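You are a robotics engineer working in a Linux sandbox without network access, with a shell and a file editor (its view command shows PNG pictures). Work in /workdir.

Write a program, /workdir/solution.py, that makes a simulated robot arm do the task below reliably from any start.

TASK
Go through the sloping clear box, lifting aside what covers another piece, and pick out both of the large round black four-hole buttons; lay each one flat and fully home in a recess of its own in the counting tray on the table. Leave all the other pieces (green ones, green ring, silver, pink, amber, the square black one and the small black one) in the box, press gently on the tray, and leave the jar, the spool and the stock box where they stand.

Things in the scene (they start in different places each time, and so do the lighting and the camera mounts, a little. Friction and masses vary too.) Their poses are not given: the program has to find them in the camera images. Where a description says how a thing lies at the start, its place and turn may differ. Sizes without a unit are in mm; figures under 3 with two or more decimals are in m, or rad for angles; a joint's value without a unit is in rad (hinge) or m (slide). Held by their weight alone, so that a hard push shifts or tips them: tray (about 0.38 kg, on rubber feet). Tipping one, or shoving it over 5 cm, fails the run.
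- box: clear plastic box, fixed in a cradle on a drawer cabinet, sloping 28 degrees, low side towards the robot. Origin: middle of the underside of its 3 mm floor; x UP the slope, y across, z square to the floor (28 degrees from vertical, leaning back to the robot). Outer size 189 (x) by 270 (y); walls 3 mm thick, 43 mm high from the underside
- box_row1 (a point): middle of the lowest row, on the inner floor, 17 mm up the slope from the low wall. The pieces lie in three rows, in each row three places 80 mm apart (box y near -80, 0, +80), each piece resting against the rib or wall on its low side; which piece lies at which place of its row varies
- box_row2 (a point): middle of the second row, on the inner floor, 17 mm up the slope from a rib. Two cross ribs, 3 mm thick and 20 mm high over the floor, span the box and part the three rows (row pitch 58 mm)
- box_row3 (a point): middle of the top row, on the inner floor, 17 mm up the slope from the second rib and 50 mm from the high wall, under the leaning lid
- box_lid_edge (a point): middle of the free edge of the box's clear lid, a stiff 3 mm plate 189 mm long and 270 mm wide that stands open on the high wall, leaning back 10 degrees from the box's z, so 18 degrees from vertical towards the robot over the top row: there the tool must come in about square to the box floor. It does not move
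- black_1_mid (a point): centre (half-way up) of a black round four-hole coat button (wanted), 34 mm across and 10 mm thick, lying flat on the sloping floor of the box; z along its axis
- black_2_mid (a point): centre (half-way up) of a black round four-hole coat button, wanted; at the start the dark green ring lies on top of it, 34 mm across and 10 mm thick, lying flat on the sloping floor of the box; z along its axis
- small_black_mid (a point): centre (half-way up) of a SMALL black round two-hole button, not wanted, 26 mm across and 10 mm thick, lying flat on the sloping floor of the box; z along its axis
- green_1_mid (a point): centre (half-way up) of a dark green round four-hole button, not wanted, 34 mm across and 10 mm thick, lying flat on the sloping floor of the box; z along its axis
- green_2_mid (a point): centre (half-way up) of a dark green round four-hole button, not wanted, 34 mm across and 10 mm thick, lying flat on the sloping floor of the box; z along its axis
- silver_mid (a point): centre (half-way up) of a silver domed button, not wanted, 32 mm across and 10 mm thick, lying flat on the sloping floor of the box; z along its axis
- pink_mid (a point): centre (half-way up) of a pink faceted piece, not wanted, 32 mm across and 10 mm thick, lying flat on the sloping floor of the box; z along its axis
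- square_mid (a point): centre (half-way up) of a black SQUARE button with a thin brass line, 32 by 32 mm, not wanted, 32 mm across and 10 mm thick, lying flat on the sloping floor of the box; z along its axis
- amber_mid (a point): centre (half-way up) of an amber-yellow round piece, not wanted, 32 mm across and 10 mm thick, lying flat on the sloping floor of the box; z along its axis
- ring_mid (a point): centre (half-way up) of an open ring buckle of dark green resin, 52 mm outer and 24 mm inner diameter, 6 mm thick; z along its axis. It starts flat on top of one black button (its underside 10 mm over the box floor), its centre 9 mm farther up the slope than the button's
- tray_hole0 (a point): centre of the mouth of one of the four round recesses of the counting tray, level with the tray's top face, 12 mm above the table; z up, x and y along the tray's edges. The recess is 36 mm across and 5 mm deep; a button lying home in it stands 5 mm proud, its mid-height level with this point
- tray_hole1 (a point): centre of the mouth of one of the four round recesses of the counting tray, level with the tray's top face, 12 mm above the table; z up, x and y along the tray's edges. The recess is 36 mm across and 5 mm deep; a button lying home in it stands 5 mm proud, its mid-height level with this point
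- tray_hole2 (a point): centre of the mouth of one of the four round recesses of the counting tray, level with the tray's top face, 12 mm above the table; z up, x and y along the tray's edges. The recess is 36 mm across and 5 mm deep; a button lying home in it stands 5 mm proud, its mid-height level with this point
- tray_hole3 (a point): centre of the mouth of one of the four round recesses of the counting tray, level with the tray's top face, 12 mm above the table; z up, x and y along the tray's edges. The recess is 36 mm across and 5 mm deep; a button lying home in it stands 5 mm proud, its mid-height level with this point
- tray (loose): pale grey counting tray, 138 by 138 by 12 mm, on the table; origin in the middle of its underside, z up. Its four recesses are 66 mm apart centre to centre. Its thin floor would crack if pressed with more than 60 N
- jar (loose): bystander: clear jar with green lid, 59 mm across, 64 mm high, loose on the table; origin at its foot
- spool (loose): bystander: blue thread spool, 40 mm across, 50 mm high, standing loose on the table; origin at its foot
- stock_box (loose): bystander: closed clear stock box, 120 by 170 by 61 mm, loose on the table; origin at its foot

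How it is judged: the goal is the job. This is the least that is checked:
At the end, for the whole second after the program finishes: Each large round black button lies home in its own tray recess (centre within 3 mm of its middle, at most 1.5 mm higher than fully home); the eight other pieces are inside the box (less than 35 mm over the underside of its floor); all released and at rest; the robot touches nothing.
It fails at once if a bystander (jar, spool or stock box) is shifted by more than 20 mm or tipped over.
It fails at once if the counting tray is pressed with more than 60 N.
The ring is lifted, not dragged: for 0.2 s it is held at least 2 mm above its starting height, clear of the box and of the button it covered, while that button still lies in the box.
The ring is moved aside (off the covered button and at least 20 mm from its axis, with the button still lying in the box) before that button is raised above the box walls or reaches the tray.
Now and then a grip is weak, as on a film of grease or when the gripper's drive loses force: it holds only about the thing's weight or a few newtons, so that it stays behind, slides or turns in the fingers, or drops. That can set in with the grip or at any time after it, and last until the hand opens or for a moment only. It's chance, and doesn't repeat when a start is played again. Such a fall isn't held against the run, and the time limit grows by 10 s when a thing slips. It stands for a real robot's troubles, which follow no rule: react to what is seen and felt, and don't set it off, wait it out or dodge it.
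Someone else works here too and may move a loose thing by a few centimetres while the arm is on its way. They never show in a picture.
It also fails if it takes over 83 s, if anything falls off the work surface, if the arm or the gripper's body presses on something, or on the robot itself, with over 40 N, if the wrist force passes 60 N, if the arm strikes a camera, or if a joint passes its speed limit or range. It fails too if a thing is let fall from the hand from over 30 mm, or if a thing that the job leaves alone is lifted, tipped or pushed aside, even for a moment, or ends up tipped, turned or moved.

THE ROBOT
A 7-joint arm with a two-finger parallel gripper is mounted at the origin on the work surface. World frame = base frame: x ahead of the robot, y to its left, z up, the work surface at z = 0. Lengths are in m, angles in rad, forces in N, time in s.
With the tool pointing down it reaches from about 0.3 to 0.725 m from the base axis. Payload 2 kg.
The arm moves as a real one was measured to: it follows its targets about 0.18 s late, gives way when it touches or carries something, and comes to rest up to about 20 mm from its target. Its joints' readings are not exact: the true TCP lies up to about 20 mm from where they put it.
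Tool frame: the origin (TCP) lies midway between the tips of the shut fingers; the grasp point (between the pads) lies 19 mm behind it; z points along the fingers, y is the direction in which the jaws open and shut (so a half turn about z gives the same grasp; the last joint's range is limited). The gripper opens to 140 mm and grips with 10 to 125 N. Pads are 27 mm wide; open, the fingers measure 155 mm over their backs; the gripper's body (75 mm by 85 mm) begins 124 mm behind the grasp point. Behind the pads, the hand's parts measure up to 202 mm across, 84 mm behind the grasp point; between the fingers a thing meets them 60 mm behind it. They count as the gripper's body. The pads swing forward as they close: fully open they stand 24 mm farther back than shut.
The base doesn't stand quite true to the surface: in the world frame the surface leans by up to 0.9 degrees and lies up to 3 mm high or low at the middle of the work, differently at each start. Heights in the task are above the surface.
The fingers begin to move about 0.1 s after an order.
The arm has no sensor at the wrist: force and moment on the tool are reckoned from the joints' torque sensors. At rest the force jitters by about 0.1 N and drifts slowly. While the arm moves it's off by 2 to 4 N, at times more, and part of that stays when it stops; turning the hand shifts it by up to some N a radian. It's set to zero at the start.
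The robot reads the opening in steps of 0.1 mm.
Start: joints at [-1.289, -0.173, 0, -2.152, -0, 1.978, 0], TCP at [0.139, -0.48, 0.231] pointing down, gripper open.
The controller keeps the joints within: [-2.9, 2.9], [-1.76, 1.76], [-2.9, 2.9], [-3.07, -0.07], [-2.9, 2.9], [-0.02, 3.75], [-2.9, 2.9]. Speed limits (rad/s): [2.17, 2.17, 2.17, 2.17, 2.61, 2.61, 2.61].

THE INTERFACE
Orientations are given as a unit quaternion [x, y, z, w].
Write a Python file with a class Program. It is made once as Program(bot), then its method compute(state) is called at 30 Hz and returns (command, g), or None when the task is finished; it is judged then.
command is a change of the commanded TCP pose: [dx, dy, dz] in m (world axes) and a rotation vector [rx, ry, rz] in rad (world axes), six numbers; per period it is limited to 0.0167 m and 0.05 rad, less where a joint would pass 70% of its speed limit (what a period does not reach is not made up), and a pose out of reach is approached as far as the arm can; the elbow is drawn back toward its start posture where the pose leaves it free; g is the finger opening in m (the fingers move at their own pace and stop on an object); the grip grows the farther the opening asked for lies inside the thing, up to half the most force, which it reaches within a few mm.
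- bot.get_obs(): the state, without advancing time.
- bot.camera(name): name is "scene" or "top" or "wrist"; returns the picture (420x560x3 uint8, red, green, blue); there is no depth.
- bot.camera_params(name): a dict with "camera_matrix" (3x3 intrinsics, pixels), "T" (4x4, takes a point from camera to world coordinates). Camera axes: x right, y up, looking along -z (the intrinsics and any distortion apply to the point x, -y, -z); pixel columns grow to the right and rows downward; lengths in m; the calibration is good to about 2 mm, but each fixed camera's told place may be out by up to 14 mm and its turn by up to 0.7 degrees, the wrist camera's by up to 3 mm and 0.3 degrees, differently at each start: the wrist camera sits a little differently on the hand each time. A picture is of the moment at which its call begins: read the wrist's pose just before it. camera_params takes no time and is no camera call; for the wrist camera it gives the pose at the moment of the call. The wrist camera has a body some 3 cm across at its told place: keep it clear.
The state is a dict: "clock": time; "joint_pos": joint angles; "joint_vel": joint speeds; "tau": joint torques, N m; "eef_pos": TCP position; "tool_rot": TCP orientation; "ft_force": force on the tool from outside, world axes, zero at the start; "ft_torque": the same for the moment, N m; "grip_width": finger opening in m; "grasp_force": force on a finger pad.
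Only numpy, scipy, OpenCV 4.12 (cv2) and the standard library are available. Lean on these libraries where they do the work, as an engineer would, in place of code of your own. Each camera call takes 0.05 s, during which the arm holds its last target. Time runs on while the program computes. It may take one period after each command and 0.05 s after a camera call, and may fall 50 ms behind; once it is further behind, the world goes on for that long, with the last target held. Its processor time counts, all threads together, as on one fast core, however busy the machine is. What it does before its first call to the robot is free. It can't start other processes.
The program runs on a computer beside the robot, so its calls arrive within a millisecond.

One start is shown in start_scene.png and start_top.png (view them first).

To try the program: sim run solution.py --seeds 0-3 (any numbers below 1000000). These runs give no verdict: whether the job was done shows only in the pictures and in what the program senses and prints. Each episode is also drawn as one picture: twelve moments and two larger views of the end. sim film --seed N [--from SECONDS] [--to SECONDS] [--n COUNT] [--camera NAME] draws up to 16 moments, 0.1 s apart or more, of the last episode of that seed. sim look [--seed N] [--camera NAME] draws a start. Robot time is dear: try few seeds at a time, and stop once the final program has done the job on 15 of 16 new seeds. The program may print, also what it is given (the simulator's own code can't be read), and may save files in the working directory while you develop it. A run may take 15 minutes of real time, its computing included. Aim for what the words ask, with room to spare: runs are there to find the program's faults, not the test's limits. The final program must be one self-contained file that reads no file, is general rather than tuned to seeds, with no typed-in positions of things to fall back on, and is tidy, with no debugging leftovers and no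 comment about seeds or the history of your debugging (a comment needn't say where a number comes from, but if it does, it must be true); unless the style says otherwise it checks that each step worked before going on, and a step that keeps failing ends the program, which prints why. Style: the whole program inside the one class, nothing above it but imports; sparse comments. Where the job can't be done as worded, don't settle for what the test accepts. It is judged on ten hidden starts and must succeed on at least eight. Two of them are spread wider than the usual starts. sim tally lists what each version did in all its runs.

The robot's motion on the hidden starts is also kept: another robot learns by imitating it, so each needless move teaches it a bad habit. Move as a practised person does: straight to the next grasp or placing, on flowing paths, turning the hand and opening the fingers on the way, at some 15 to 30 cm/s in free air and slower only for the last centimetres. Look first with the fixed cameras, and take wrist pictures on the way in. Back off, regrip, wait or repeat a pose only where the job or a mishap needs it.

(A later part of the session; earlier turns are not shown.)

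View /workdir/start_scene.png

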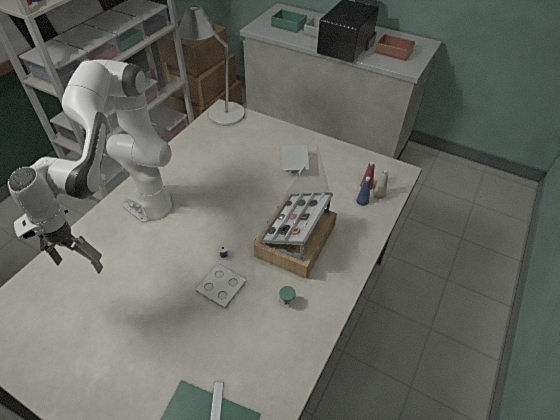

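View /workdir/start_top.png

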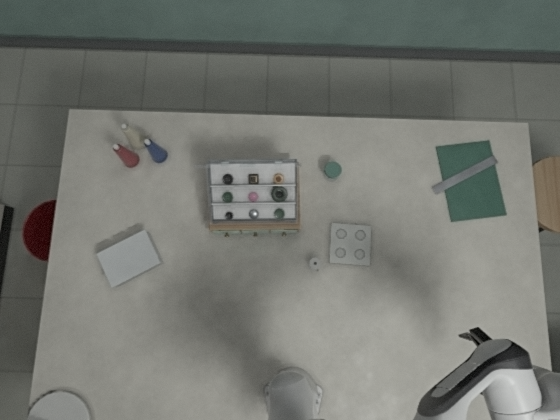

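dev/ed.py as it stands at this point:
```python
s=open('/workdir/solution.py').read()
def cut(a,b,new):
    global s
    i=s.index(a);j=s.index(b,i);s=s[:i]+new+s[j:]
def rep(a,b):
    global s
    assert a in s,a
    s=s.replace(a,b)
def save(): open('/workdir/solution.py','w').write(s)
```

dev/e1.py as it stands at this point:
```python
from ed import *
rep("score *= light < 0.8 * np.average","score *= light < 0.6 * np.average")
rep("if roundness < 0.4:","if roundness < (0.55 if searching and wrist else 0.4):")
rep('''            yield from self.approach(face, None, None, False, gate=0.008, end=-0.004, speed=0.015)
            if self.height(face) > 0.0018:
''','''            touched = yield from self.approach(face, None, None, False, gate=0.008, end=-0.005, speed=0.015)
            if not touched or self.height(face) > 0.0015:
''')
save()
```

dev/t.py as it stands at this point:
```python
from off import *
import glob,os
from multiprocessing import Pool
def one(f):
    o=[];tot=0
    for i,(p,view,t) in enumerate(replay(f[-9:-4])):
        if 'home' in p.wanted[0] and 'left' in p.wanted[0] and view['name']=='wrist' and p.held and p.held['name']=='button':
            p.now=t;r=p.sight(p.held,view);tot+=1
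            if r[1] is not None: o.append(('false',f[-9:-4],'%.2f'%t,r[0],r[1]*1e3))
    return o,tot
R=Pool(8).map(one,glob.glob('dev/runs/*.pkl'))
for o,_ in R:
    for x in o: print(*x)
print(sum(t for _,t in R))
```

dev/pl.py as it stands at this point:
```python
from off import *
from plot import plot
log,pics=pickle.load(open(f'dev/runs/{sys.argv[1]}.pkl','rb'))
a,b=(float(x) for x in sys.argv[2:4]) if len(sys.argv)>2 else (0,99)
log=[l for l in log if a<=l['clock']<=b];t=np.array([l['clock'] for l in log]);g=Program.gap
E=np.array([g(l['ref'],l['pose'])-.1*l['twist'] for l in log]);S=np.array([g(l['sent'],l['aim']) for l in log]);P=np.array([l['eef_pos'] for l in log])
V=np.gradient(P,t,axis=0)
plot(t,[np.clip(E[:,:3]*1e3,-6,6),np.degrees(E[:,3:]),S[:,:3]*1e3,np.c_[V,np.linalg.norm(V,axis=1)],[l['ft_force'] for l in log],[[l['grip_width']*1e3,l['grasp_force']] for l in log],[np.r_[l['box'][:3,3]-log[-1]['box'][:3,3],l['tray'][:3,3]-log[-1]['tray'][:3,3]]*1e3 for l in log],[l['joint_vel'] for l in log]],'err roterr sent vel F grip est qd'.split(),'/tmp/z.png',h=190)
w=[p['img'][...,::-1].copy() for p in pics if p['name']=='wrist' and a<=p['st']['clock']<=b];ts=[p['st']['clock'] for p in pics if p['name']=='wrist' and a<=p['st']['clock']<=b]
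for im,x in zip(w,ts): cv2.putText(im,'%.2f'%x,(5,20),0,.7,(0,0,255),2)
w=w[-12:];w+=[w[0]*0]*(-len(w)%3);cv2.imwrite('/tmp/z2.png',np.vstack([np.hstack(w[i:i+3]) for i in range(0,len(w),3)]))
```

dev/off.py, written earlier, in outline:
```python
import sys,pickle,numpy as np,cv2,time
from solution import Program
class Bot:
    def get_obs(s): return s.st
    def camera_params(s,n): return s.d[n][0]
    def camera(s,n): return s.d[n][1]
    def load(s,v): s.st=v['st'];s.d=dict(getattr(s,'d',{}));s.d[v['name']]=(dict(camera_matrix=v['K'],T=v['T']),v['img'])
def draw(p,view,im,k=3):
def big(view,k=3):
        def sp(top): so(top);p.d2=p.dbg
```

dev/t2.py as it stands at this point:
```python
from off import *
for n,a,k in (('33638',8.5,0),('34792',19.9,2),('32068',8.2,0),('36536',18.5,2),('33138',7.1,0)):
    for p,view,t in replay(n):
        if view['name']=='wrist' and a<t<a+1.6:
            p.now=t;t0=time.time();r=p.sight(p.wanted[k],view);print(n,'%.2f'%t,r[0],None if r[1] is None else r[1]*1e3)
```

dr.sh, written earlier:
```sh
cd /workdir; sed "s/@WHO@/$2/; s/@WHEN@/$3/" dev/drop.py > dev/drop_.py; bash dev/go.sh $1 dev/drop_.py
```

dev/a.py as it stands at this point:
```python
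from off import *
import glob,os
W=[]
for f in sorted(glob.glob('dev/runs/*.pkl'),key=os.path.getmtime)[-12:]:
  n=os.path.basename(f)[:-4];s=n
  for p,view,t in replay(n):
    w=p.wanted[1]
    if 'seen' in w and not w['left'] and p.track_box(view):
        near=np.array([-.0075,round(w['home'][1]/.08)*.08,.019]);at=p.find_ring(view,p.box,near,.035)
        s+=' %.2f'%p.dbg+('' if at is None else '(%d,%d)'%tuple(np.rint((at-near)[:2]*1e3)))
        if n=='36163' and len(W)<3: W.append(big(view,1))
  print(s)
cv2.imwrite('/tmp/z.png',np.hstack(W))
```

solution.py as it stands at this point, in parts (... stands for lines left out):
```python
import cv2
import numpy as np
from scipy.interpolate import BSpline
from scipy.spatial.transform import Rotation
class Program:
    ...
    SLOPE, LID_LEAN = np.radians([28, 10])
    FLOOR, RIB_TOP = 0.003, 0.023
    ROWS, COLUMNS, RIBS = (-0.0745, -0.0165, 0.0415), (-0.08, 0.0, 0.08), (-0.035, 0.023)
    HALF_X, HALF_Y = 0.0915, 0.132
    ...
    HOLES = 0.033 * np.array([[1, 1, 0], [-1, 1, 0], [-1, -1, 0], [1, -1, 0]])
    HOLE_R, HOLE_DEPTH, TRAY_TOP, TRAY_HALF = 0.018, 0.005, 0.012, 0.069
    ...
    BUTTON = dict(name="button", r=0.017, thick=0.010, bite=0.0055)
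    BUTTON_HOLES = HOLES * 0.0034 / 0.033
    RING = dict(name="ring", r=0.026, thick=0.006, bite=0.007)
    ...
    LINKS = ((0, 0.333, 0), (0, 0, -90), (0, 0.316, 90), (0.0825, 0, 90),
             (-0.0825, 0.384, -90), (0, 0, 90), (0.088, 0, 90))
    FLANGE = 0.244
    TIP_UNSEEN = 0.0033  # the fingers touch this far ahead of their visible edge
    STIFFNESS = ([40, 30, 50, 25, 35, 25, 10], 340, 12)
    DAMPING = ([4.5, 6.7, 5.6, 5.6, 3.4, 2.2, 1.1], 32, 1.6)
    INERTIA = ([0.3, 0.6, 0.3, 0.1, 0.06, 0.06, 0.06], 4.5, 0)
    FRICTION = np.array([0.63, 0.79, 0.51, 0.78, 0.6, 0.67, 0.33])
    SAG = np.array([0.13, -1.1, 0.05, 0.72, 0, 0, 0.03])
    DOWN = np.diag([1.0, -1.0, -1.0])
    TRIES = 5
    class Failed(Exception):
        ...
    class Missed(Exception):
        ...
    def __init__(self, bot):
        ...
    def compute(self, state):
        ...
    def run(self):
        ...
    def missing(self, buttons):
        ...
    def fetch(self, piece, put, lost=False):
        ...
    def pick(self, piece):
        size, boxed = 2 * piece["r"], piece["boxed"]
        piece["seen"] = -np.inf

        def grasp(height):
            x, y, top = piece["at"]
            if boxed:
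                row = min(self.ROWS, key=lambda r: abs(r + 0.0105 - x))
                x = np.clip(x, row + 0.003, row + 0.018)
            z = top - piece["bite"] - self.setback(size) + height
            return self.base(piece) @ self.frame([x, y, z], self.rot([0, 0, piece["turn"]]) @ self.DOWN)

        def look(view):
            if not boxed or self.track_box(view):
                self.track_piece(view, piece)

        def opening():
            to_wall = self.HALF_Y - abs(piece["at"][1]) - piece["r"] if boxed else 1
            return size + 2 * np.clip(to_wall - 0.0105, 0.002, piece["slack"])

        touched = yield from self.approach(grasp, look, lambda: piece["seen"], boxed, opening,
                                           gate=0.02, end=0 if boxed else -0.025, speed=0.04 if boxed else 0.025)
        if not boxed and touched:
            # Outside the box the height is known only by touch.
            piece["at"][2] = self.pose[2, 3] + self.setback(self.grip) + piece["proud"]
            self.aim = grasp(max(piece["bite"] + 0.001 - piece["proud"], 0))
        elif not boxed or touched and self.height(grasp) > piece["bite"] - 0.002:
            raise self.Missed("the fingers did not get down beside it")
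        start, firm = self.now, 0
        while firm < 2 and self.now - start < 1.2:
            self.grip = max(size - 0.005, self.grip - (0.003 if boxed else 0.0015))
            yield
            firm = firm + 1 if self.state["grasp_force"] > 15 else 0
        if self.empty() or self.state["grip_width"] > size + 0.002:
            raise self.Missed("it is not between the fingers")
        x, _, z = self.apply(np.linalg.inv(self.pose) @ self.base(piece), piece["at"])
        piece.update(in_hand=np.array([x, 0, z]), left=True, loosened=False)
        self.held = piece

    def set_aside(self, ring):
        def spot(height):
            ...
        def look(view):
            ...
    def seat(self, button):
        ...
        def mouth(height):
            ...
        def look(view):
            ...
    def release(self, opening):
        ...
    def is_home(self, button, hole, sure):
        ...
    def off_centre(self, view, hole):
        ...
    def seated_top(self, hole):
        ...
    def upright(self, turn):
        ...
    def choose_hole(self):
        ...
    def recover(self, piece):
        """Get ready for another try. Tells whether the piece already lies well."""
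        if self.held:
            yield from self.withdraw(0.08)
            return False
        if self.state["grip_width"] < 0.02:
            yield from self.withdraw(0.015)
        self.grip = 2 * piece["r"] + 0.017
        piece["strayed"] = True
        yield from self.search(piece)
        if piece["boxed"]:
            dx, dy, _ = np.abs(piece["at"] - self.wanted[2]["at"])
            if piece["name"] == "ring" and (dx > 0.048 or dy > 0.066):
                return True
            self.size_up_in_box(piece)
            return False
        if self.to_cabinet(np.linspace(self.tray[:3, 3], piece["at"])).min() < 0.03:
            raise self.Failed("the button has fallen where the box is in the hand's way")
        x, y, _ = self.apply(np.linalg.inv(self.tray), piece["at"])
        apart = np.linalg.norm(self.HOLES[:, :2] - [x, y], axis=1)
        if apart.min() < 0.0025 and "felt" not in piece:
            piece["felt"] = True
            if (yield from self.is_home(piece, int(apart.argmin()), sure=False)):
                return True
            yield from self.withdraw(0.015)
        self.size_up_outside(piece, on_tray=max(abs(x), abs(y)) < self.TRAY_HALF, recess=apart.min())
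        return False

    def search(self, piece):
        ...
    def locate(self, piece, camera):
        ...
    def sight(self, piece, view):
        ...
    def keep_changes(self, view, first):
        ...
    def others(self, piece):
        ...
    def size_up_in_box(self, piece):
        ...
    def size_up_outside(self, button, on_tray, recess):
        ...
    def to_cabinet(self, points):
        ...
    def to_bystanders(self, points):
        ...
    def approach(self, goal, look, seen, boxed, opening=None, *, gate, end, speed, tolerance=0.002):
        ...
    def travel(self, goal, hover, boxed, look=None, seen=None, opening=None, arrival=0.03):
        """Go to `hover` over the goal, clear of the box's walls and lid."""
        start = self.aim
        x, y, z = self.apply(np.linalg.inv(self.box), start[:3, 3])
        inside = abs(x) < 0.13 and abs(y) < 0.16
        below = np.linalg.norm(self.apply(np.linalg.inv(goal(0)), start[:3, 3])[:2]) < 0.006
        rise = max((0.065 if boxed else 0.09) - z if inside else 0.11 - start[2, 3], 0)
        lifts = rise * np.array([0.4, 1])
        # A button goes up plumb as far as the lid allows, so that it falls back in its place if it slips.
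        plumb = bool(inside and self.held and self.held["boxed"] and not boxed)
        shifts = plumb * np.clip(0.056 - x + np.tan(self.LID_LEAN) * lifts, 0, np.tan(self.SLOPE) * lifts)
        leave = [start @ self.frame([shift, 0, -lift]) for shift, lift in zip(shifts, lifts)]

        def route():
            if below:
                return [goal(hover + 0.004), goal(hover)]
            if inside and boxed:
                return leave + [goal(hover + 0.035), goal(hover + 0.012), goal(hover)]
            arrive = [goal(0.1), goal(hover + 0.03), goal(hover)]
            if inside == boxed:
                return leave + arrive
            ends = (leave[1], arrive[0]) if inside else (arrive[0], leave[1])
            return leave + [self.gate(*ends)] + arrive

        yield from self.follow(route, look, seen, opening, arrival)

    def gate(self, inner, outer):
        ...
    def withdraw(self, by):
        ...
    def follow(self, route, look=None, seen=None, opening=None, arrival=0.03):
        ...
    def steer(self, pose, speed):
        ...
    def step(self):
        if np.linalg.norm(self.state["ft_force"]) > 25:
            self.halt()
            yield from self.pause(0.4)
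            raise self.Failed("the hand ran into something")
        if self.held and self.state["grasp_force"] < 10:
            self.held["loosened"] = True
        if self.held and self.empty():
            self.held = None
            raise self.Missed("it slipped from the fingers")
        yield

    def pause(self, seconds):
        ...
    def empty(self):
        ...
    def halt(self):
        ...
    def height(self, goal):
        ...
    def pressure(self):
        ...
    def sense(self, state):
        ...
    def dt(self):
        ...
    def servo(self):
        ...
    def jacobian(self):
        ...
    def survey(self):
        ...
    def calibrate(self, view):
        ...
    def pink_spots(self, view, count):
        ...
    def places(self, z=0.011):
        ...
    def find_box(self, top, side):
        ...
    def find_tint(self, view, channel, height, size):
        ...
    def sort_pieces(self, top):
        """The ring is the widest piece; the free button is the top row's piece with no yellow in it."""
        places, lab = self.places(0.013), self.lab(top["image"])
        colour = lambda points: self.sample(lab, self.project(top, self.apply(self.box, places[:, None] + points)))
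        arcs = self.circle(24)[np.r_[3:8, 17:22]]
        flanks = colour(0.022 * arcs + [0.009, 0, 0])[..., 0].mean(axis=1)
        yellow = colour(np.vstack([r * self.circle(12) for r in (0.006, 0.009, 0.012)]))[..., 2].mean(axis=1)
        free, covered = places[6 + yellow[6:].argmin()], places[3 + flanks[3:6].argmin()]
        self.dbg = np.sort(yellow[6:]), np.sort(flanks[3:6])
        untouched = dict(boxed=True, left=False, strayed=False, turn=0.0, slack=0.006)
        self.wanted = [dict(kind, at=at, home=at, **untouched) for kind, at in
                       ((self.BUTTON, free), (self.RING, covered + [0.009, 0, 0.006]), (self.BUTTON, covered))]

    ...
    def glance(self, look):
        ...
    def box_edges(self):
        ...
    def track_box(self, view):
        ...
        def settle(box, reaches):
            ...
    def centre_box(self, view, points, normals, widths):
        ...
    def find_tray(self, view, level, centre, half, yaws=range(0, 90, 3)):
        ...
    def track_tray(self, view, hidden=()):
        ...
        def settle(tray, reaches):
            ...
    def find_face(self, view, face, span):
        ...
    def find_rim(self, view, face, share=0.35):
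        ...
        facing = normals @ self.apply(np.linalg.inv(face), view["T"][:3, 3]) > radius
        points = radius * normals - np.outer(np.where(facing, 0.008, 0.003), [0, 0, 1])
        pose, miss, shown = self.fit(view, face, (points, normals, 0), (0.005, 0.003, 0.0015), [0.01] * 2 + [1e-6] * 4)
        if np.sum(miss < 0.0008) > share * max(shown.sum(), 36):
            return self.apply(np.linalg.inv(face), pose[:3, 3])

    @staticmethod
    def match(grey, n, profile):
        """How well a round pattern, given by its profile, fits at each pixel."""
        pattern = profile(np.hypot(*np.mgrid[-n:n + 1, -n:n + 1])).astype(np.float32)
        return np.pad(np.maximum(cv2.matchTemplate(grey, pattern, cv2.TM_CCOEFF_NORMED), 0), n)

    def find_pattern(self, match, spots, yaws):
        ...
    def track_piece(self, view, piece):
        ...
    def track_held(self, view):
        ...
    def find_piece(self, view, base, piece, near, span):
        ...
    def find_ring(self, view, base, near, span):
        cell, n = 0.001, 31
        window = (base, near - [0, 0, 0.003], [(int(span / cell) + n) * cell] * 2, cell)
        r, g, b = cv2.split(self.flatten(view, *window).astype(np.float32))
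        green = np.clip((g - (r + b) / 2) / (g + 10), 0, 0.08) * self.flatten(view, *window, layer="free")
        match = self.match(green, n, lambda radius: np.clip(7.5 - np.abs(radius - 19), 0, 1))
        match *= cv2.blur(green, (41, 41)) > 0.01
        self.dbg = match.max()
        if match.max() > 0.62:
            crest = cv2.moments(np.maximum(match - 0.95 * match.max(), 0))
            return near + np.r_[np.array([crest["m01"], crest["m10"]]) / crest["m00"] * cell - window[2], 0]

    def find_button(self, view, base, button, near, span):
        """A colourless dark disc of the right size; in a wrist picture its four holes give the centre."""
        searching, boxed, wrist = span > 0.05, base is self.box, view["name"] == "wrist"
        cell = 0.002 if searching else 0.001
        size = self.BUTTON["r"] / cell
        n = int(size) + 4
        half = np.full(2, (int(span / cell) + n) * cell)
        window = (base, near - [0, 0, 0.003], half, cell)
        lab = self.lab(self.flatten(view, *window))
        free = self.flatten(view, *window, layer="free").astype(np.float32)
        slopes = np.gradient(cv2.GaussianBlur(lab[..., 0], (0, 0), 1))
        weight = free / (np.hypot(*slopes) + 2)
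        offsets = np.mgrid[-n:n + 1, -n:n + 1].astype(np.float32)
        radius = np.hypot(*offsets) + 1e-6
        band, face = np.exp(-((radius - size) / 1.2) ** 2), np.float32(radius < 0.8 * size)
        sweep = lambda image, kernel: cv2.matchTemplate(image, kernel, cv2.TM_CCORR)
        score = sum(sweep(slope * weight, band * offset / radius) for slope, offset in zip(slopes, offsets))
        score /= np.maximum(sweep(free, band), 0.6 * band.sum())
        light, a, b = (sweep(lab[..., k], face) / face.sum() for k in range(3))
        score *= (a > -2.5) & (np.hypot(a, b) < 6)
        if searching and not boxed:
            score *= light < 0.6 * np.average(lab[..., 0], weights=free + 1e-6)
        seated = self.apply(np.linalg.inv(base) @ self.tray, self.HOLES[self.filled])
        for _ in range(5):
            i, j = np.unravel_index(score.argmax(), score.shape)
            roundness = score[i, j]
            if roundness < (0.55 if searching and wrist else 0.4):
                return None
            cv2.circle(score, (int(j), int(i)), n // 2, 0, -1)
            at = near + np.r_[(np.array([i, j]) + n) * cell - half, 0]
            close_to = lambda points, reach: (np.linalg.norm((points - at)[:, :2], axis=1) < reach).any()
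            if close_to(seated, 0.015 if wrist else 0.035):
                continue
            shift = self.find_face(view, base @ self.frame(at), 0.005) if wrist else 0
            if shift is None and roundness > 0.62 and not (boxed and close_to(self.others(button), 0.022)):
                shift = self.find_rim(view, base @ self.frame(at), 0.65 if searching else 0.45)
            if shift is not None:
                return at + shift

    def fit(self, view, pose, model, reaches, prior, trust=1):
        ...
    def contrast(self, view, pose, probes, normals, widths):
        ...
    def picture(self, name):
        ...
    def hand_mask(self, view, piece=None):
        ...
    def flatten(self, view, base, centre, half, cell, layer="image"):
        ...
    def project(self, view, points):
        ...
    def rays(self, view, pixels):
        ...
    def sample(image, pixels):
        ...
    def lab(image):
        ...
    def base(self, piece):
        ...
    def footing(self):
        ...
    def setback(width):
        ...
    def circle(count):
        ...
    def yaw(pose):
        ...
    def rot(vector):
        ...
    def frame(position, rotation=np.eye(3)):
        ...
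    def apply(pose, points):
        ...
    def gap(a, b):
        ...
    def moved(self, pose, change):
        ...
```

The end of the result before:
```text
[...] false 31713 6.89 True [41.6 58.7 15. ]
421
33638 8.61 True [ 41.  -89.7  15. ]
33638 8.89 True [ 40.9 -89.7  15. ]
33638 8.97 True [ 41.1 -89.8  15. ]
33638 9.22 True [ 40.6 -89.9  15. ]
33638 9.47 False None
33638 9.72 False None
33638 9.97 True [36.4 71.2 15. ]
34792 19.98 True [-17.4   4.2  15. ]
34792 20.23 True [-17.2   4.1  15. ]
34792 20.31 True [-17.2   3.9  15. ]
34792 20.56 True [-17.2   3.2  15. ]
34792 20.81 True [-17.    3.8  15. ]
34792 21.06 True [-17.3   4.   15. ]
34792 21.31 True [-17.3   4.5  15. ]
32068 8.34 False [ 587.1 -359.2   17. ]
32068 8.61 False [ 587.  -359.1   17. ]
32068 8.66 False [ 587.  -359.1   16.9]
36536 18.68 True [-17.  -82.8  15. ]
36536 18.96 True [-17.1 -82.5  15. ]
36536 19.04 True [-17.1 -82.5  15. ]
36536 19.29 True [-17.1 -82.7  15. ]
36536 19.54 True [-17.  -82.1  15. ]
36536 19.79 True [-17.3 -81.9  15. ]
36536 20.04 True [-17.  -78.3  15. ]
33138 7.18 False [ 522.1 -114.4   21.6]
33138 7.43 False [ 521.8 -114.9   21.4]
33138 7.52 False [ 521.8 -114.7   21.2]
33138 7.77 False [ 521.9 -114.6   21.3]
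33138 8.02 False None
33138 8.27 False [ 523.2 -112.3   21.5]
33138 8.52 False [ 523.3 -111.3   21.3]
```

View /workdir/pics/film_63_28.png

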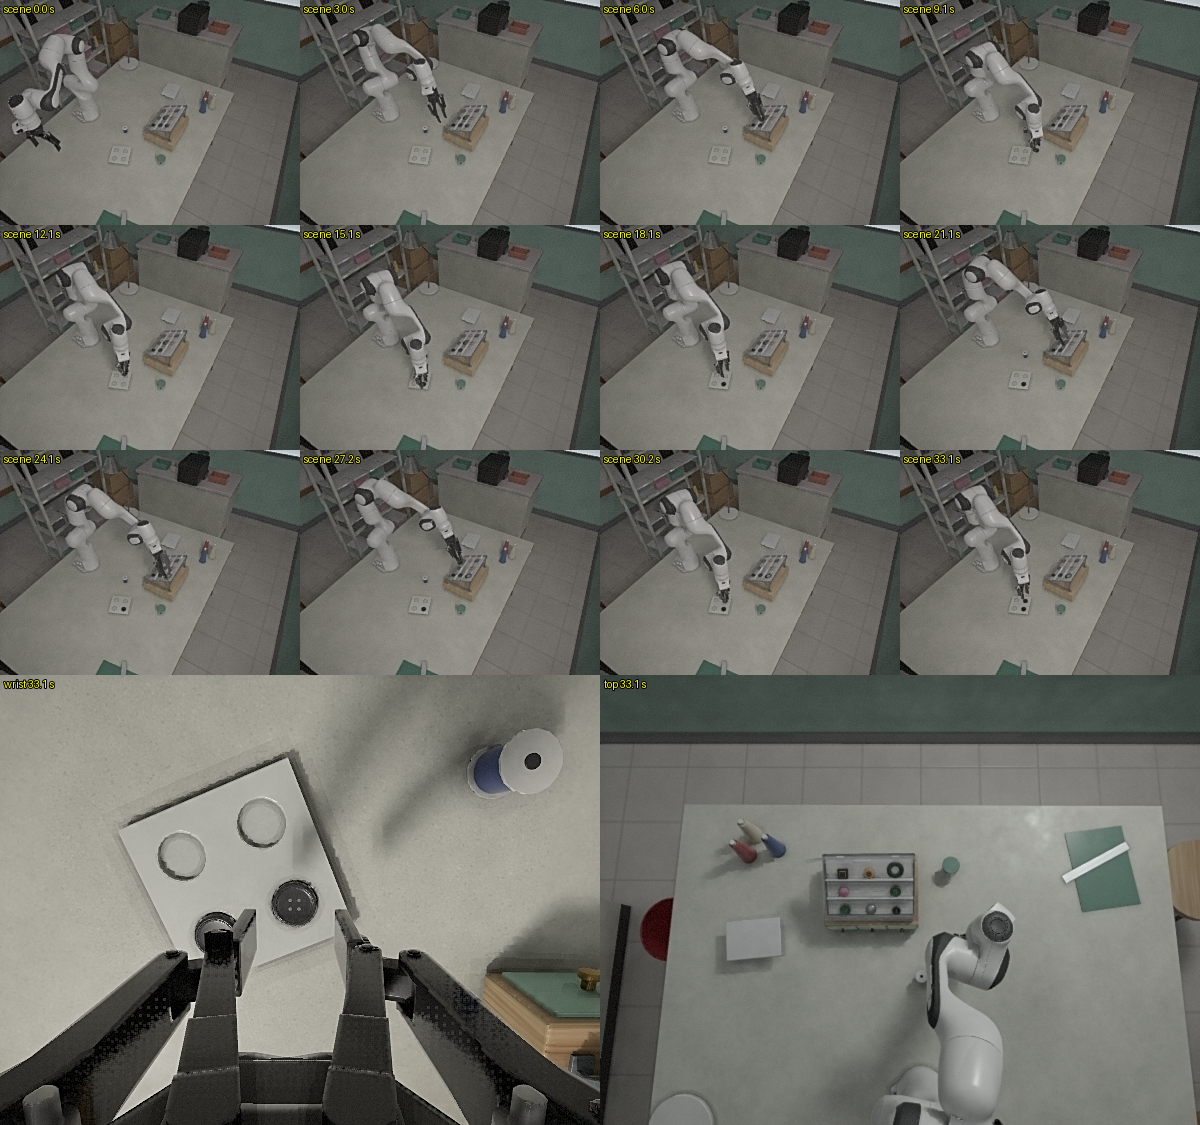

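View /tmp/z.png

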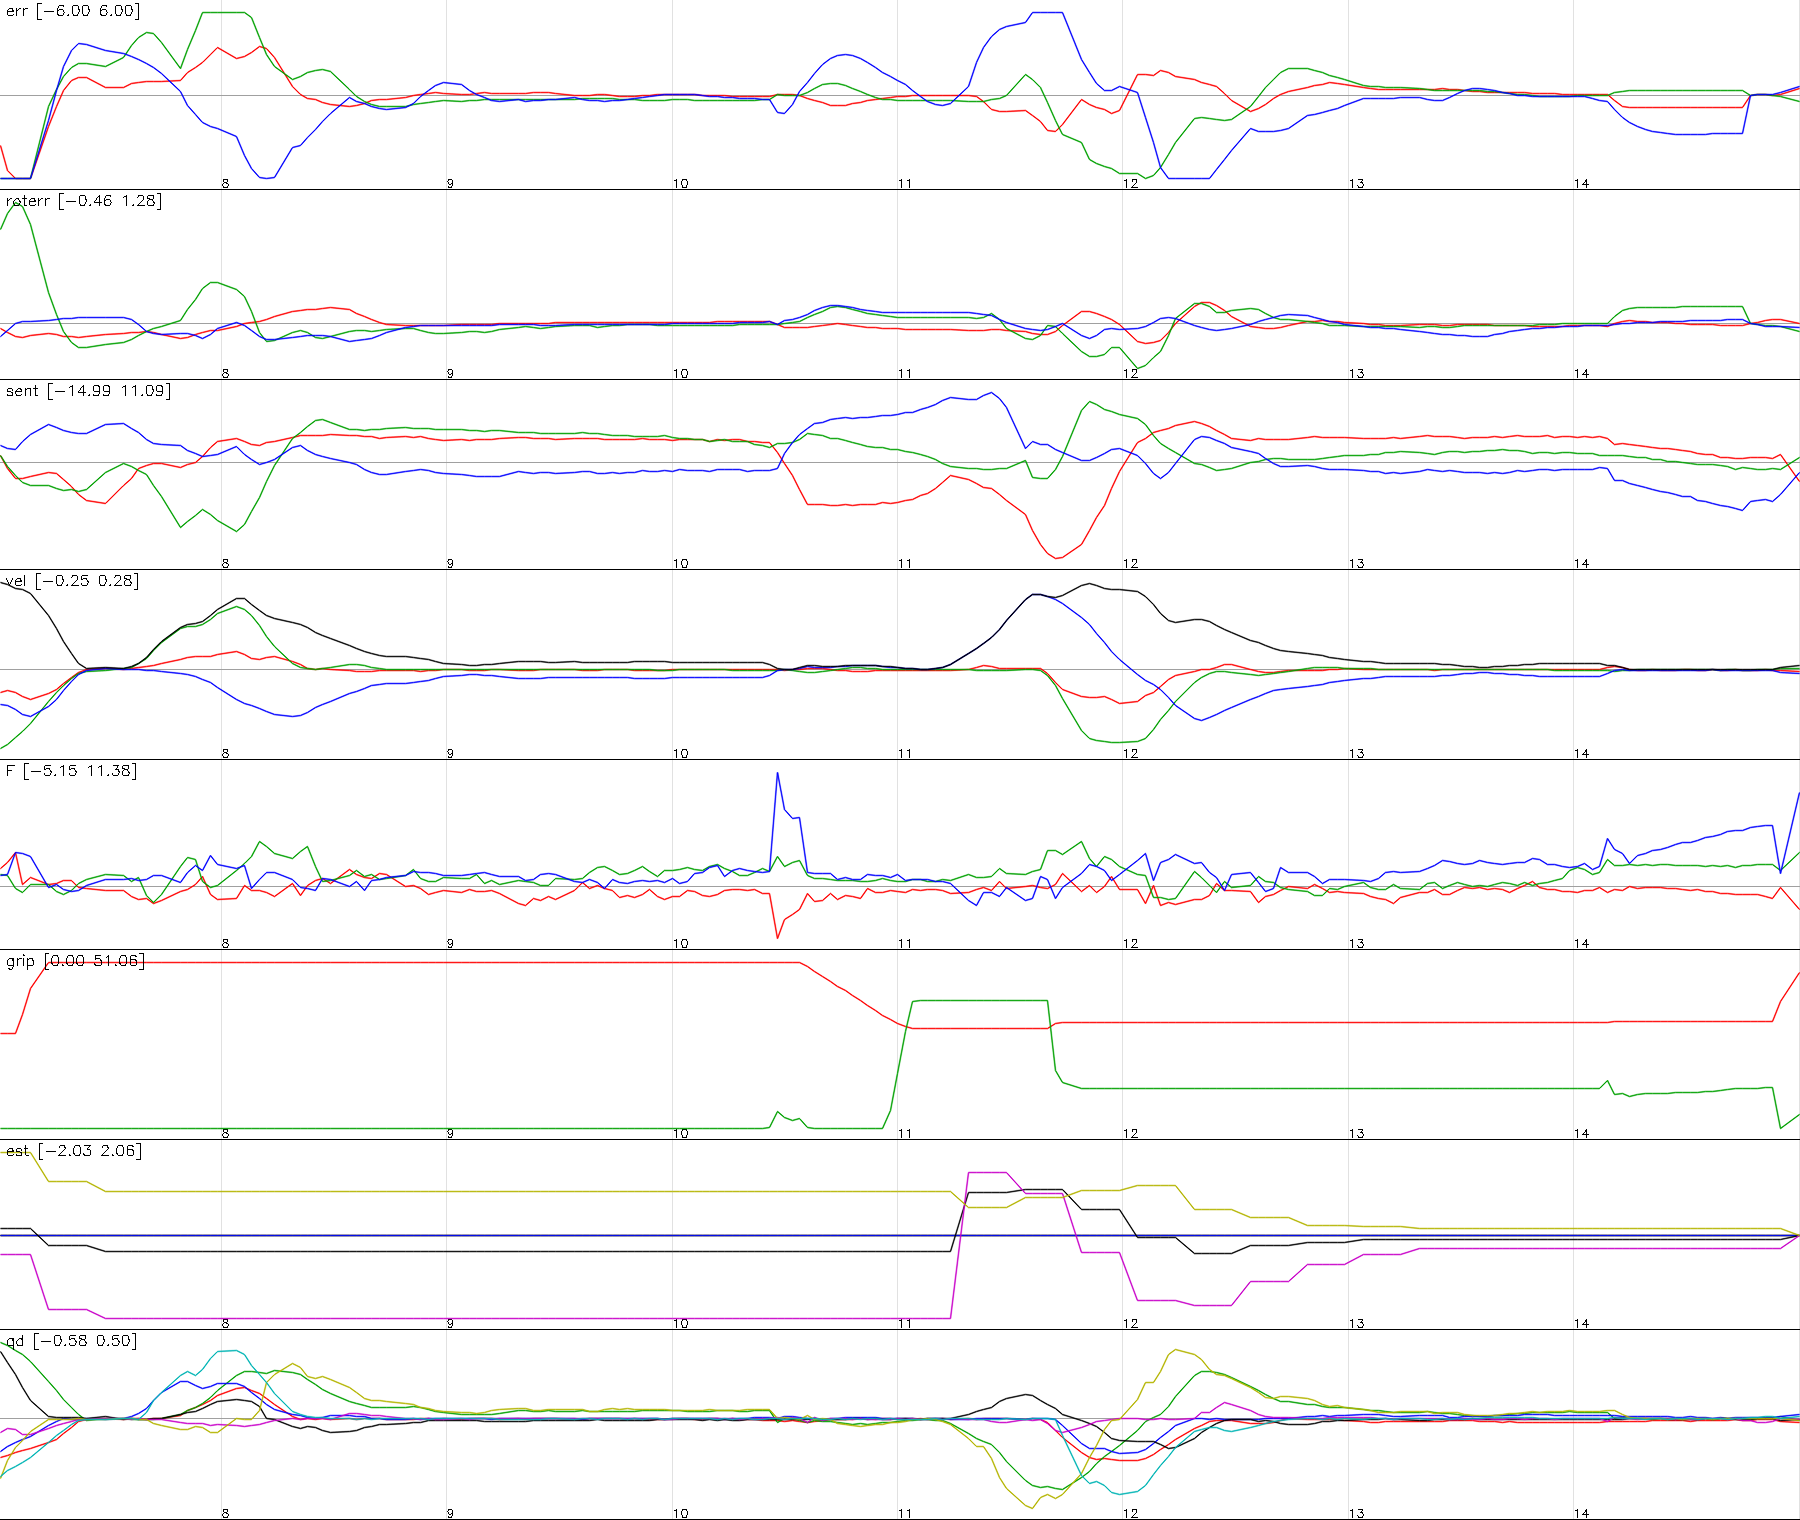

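```bash
cd /workdir/dev && cat > e1.py <<'E'
from ed import *
rep('''            if close_to(seated, 0.015 if wrist else 0.035):
''','''            taken = boxed and close_to(self.others(button), 0.022)
            if close_to(seated, 0.015 if wrist else 0.035) or taken and roundness < 0.72:
''')
rep("roundness > 0.62 and not (boxed and close_to(self.others(button), 0.022)):","roundness > 0.62 and not taken:")
save()
E
python3 e1.py; cd ..; python3 dev/t.py | grep True; bash dev/dr.sh 29 1 'd>.002'; bash dev/dr.sh 30 1 'b[0]>.03'; bash dev/dr.sh 31 2 't[2]<.075'
```

```text
false 32603 6.33 True [45.9 68.3 15. ]
seed 29: ran (25.7 s, 0.27 s of it while the program computed)
  peaks (forces smoothed over 0.04 s; joint_speed as a share of its limit): {'wrist_N': 7.73, 'joint_speed': 0.36}
  printed:
    5.3 lower 1.1s touched=0 off [ 0.2 -0.2  1.2] at [41.5 76.5 13. ]
    10.5 lower 1.1s touched=1 off [ 0.1  0.  -4.2] hand [-3.5 -0.1 -6.7]
      home True {'sure': True} 0.4 [8.9 8.9 9.5 9. ]
    14.7 lower 0.9s touched=0 off [-0.5 -0.3  1.4] at [ -7.5 -82.5  19. ]
    INJECT 15.3 [ -6.4 -79.1  14.1] [ 459.3 -134.7  156.5]
    15.7 s, ring: it slipped from the fingers
      16.0 sight wrist True [-65.9 -80.8  15. ]
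      16.2 sight wrist True [-67.  -82.7  15. ]
    18.2 lower 0.9s touched=0 off [-0.   0.6  1.1] at [-16.6 -81.   13. ]
    23.0 lower 1.1s touched=1 off [-0.   0.1 -4.2] hand [-3.4 -0.2 -6.6]
      home True {'sure': True} 0.8 [9.3 8.7 9.1 8.6]
    Both buttons lie in the tray.
    log 35407 [(False, 0.4), (True, 0.6)]
seed 29 drawn, picture: /workdir/pics/film_64_29.png
1 run
seed 30: ran (27.77 s, 0.28 s of it while the program computed)
  peaks (forces smoothed over 0.04 s; joint_speed as a share of its limit): {'wrist_N': 5.85, 'joint_speed': 0.4}
  printed:
    5.1 lower 1.0s touched=0 off [-0.4 -0.7  0.9] at [41.2 79.2 13. ]
    9.8 lower 1.1s touched=1 off [ 0.1 -0.  -3.7] hand [-3.9 -0.1 -6.3]
      home True {'sure': True} 0.6 [9.1 9.1 8.9 9. ]
    14.1 lower 1.2s touched=0 off [-0.2 -0.6  1.4] at [-6.7 79.8 19. ]
    INJECT 15.3 [33.4 83.3 67.9] [437.6 156.9 224. ]
    15.7 s, ring: it slipped from the fingers
      15.9 sight wrist True [30.2 80.8 15. ]
      16.2 sight wrist False None
      16.5 sight wrist True [30.1 80.8 15. ]
      16.8 sight wrist True [30.  80.8 15. ]
    18.2 s, ring: the wrist camera does not show where to go
      18.5 sight wrist False None
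      18.8 sight wrist False None
      19.1 sight wrist False None
      20.4 sight wrist False None
      20.6 sight wrist False None
      20.9 sight wrist False None
      21.1 sight wrist False None
      23.6 sight wrist False None
      23.9 sight wrist False None
      24.1 sight wrist False None
      24.4 sight wrist False None
      24.6 sight top False None
      24.9 sight top False None
      25.1 sight top False None
      25.4 sight top False None
      25.6 sight scene False None
      25.9 sight scene False None
      26.1 sight scene False None
      26.4 sight scene False None
    Stopped: the ring is not seen lying flat anywhere
    log 30904 []
seed 30 drawn, picture: /workdir/pics/film_65_30.png
1 run
seed 31: ran (34.08 s, 0.29 s of it while the program computed)
  peaks (forces smoothed over 0.04 s; joint_speed as a share of its limit): {'wrist_N': 6.31, 'joint_speed': 0.44}; upsets: ['tray was moved 18 mm at 7.6 s']
  printed:
    5.2 lower 0.9s touched=0 off [-0.6 -0.7  1.5] at [41.3 81.2 13. ]
    10.1 lower 1.2s touched=1 off [ 0.   0.1 -4.6] hand [-3.8  0.  -6.3]
      home True {'sure': True} 0.4 [9.7 9.2 9.1 9.6]
    13.6 lower 0.9s touched=0 off [-0.3 -0.   1.5] at [ -7.  -79.6  19. ]
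    16.4 lower 1.0s touched=0 off [-0.2 -0.4  1.4] hand [-2.2 -0.  -9.3]
    19.0 lower 0.9s touched=0 off [-0.2  0.8  0.8] at [-16.8 -79.3  13. ]
    INJECT 21.7 [-122.  -429.5  -17.5] [-33.8 -33.8  62.1]
    22.1 s, button: it slipped from the fingers
      22.4 sight wrist False [ 622.8 -333.7   20.3]
      22.6 sight wrist False [ 622.8 -333.6   20.1]
    25.8 lower 1.6s touched=1 off [ 0.1  0.1 -4.9] at [ 620.4 -335.1   30.1]
    29.2 lower 1.0s touched=1 off [ 0.1 -0.2 -2.8] hand [-0.7 -0.  -7.3]
    31.6 lower 1.3s touched=1 off [-0.1 -0.  -0. ] at [ 623.3 -349.9   27.7]
      home True {'sure': False} 0.4 [9.6 9.5 9.7 9.5]
    Both buttons lie in the tray.
    log 30986 [(False, 1.1), (False, 1.1)]
seed 31 drawn, picture: /workdir/pics/film_66_31.png
1 run
```

```bash
cd /workdir && python3 dev/pl.py 30904 15.3 21; cp /tmp/z2.png /tmp/a.png;python3 dev/pl.py 35407 14.7 17.2
```

View /tmp/a.png

View /tmp/z2.png

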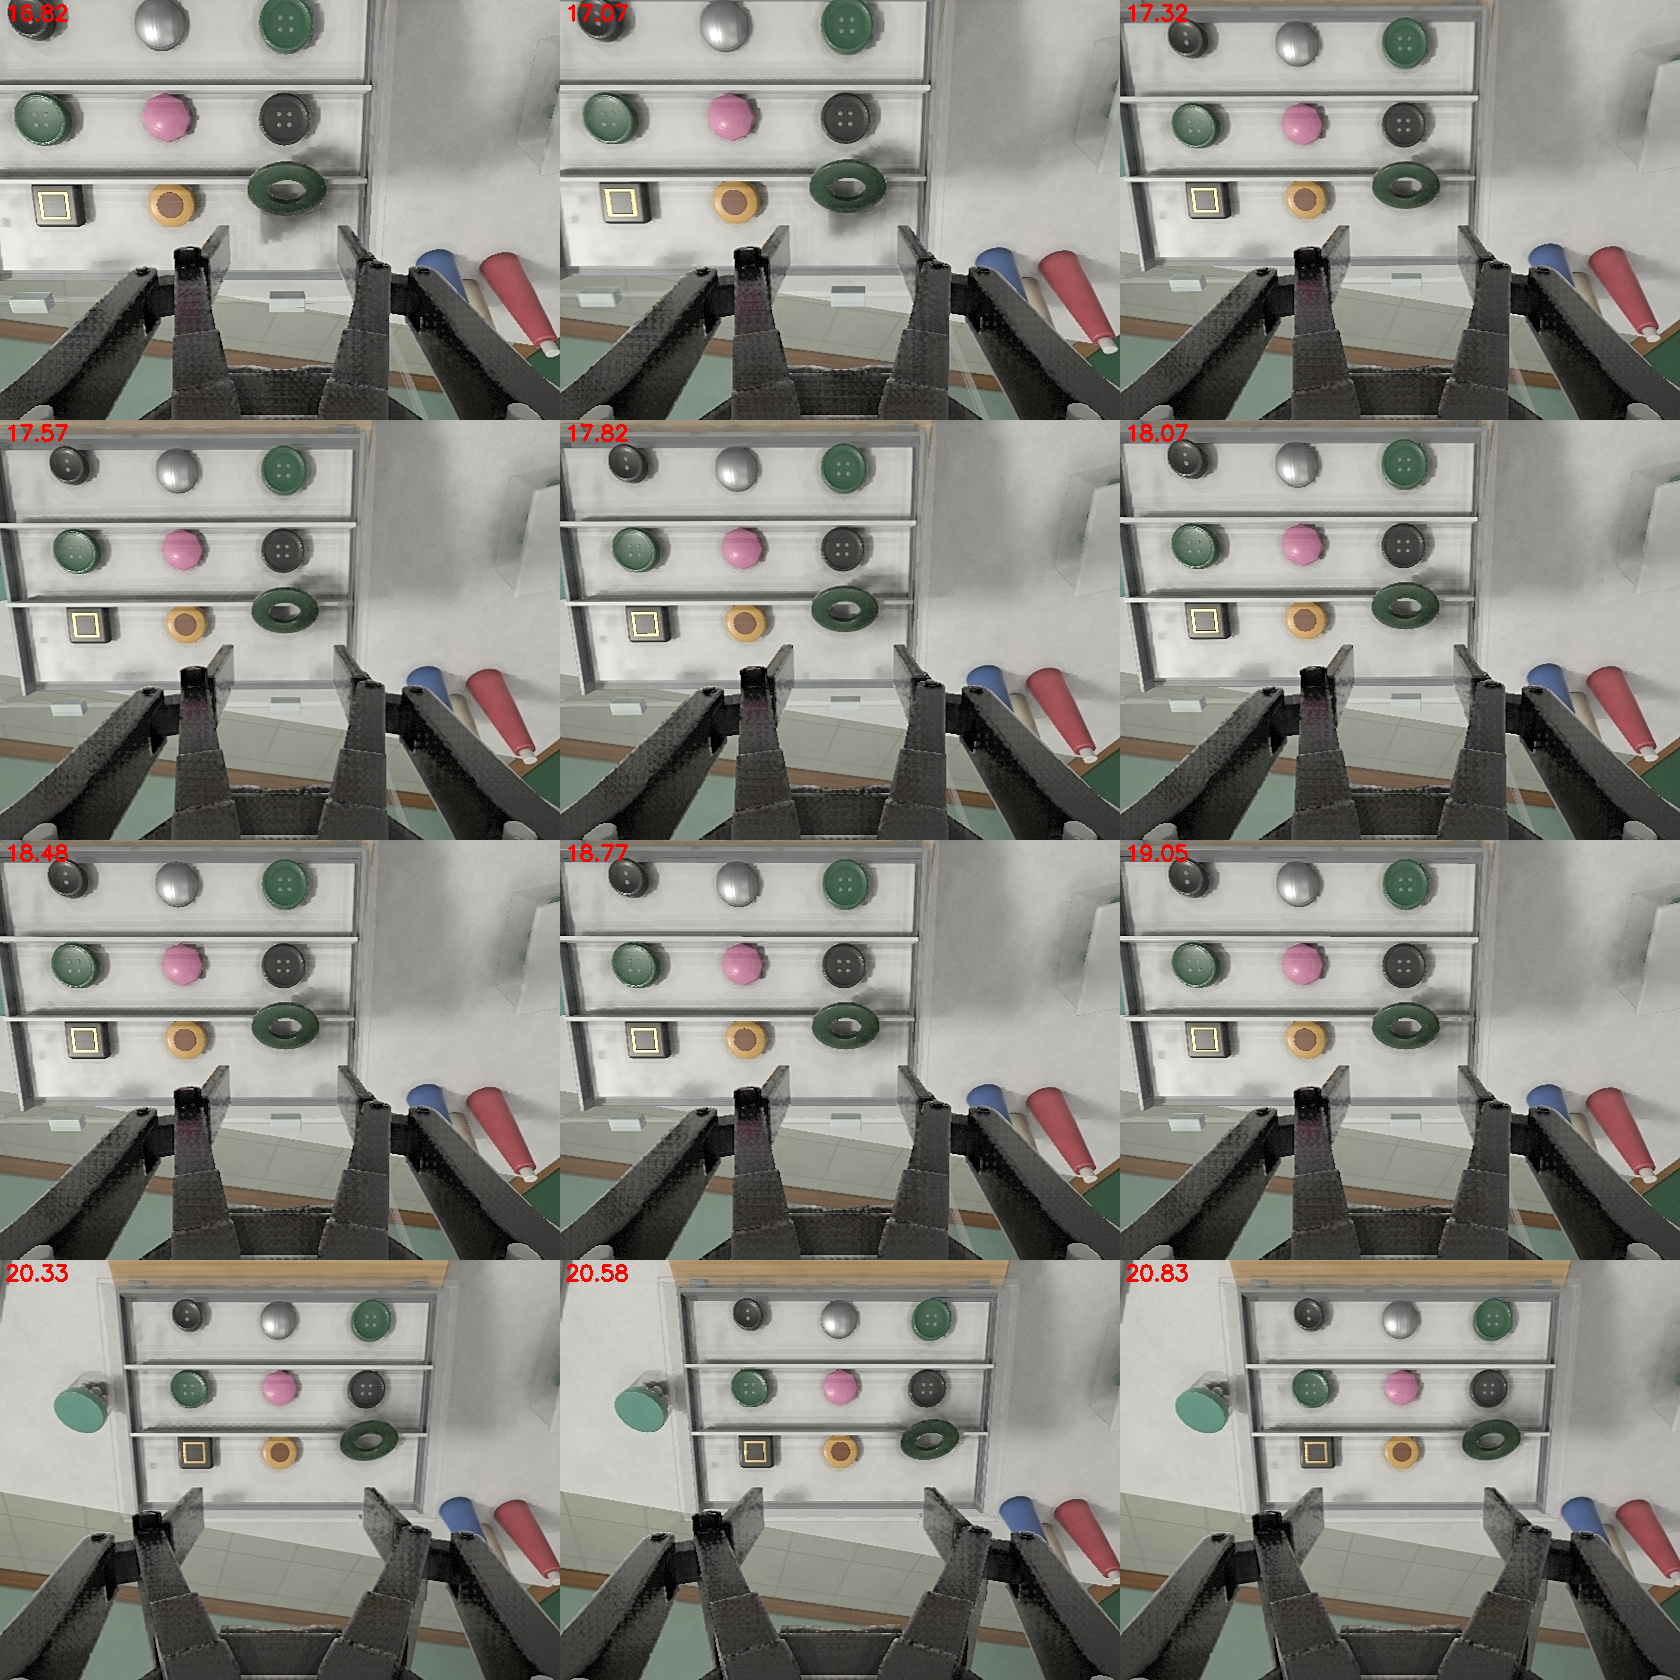

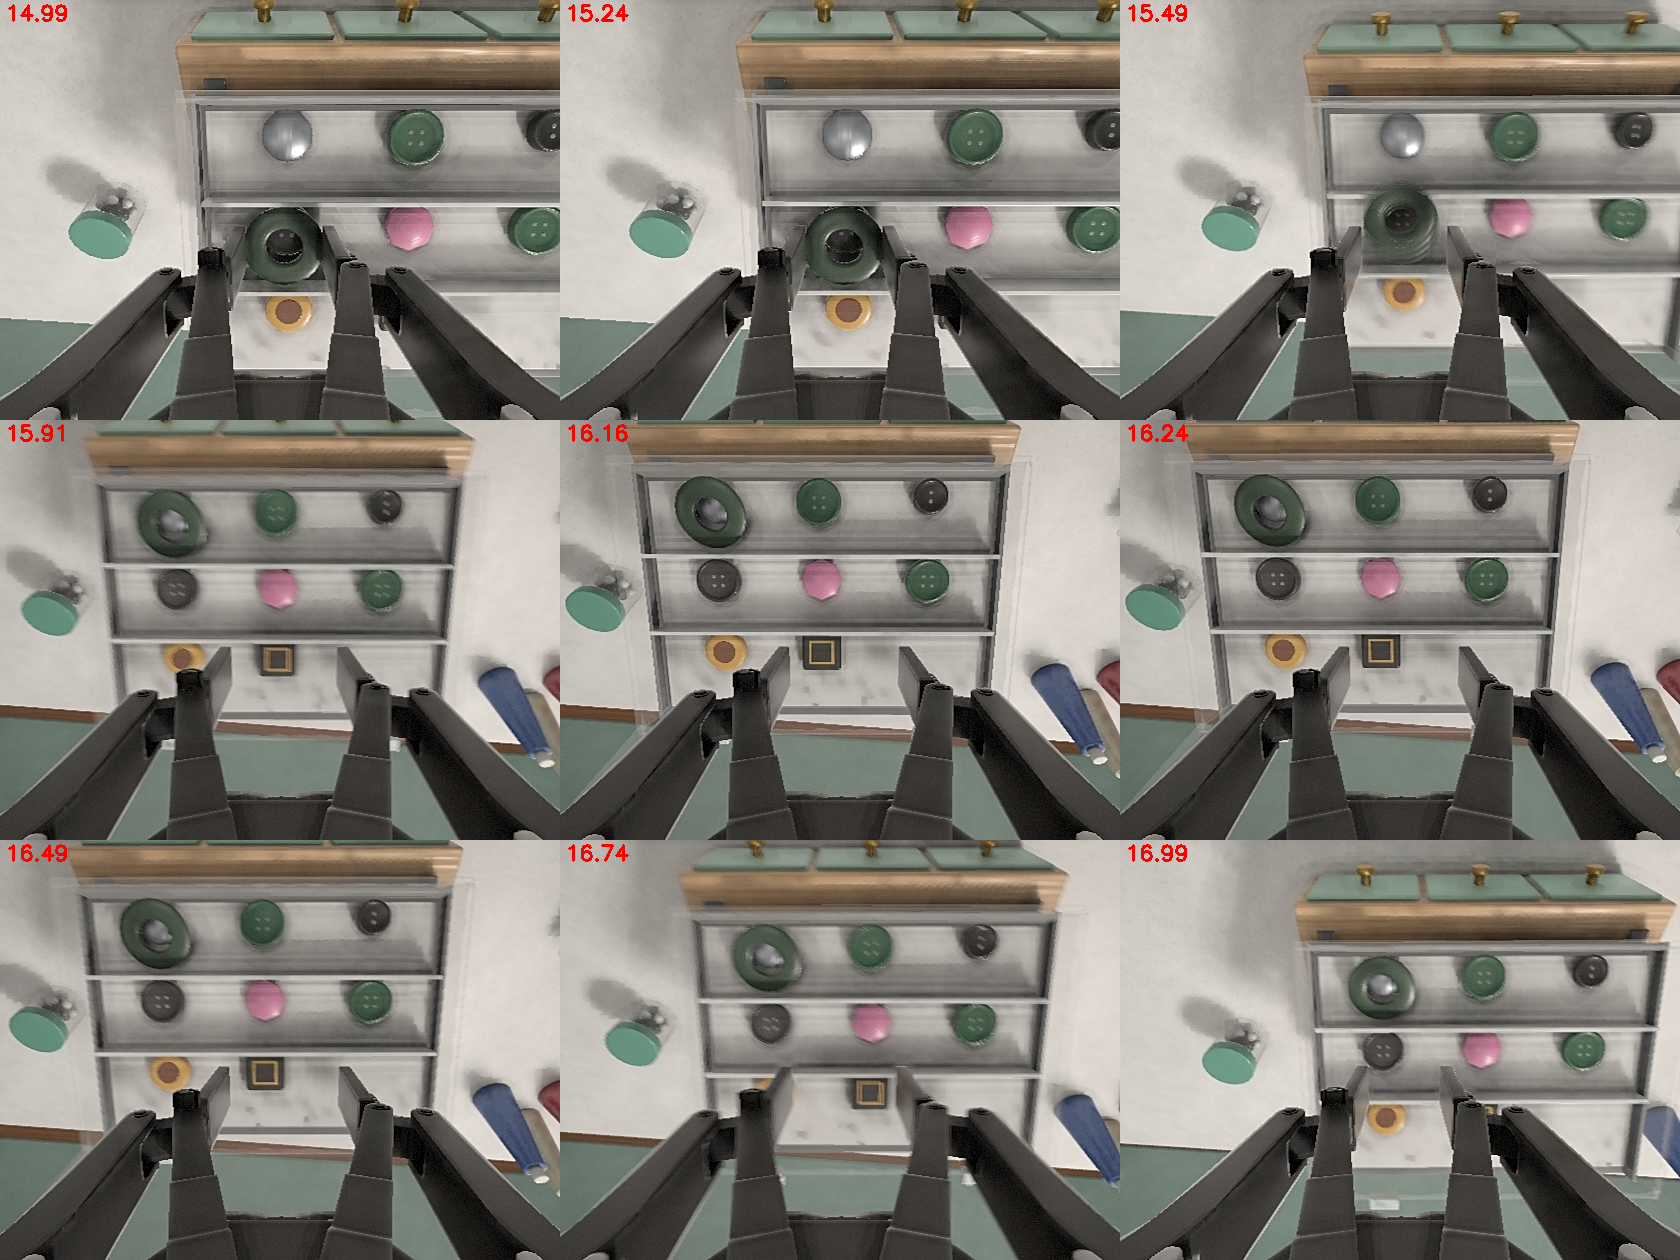

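```bash
cd /workdir/dev && cat > e1.py <<'E'
from ed import *
rep('''        match = self.match(green, n, lambda radius: np.clip(7.5 - np.abs(radius - 19), 0, 1))
''','''        # A dropped ring may lean on a rib, and then looks oval.
        match = np.max([self.match(green, n, lambda radius: np.clip(7.5 - np.abs(radius - 19), 0, 1), squash)
                        for squash in ((1, 0.75, 0.55) if self.wanted[1]["strayed"] else (1,))], axis=0)
''')
rep("def match(grey, n, profile):","def match(grey, n, profile, squash=1):")
rep('''        pattern = profile(np.hypot(*np.mgrid[-n:n + 1, -n:n + 1])).astype(np.float32)
''','''        rows, columns = np.mgrid[-n:n + 1, -n:n + 1]
        pattern = profile(np.hypot(rows / squash, columns)).astype(np.float32)
''')
rep('''            if piece["name"] == "ring" and (dx > 0.048 or dy > 0.066):''','''            if piece["name"] == "ring" and piece["lifted"] and (dx > 0.04 or dy > 0.066):''')
rep('''            self.held["loosened"] = True
''','''            self.held["loosened"] = True
        elif self.held and self.pose[2, 3] > self.held["gripped_at"] + 0.03:
            self.held["lifted"] = True
''')
rep("left=True, loosened=False)","left=True, loosened=False, gripped_at=self.pose[2, 3])")
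rep("left=False, strayed","left=False, lifted=False, strayed")
rep('''plumb = bool(inside and self.held and self.held["boxed"] and not boxed)''','''plumb = bool(self.held and inside and not boxed and not self.wanted[1]["strayed"])''')
save()
E
python3 e1.py; cd ..; cat > dev/t2.py <<'E'
from off import *
import glob,os
for p,view,t in replay('30904'):
    if view['name']=='wrist' and 15.8<t<21.2:
        p.now=t;r=p.sight(p.wanted[1],view);print('%.2f'%t,r[0],None if r[1] is None else r[1]*1e3,'%.2f'%p.dbg)
S=[]
for f in sorted(glob.glob('dev/runs/*.pkl'),key=os.path.getmtime)[-14:]:
    for p,view,t in replay(f[-9:-4]):
        if p.held and p.held['name']=='ring':
            p.wanted[1]['strayed']=True;p.find_ring(view,p.box,np.array([0,0,.015]),.125);S.append(p.dbg)
print('ring masked',np.percentile(S,[50,90,99,100])*10)
E
python3 dev/t2.py
```

```text
15.88 True [29.6 80.6 15. ] 0.91
16.17 True [29.6 80.6 15. ] 0.91
16.45 True [29.5 80.7 15. ] 0.91
16.73 True [29.5 80.7 15. ] 0.91
16.82 True [29.5 80.6 15. ] 0.91
17.07 True [29.5 80.5 15. ] 0.91
17.32 True [29.6 80.4 15. ] 0.91
17.57 True [29.7 80.4 15. ] 0.90
17.82 True [29.7 80.4 15. ] 0.91
18.07 True [29.6 80.5 15. ] 0.90
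18.48 True [29.6 80.5 15. ] 0.91
18.77 True [29.6 80.5 15. ] 0.90
19.05 True [29.6 80.3 15. ] 0.91
20.33 True [29.7 82.9 15. ] 0.87
20.58 True [29.7 82.9 15. ] 0.87
20.83 True [29.4 82.9 15. ] 0.87
21.08 True [29.5 82.8 15. ] 0.87
ring masked [6.1 6.4 7.1 7.2]
```

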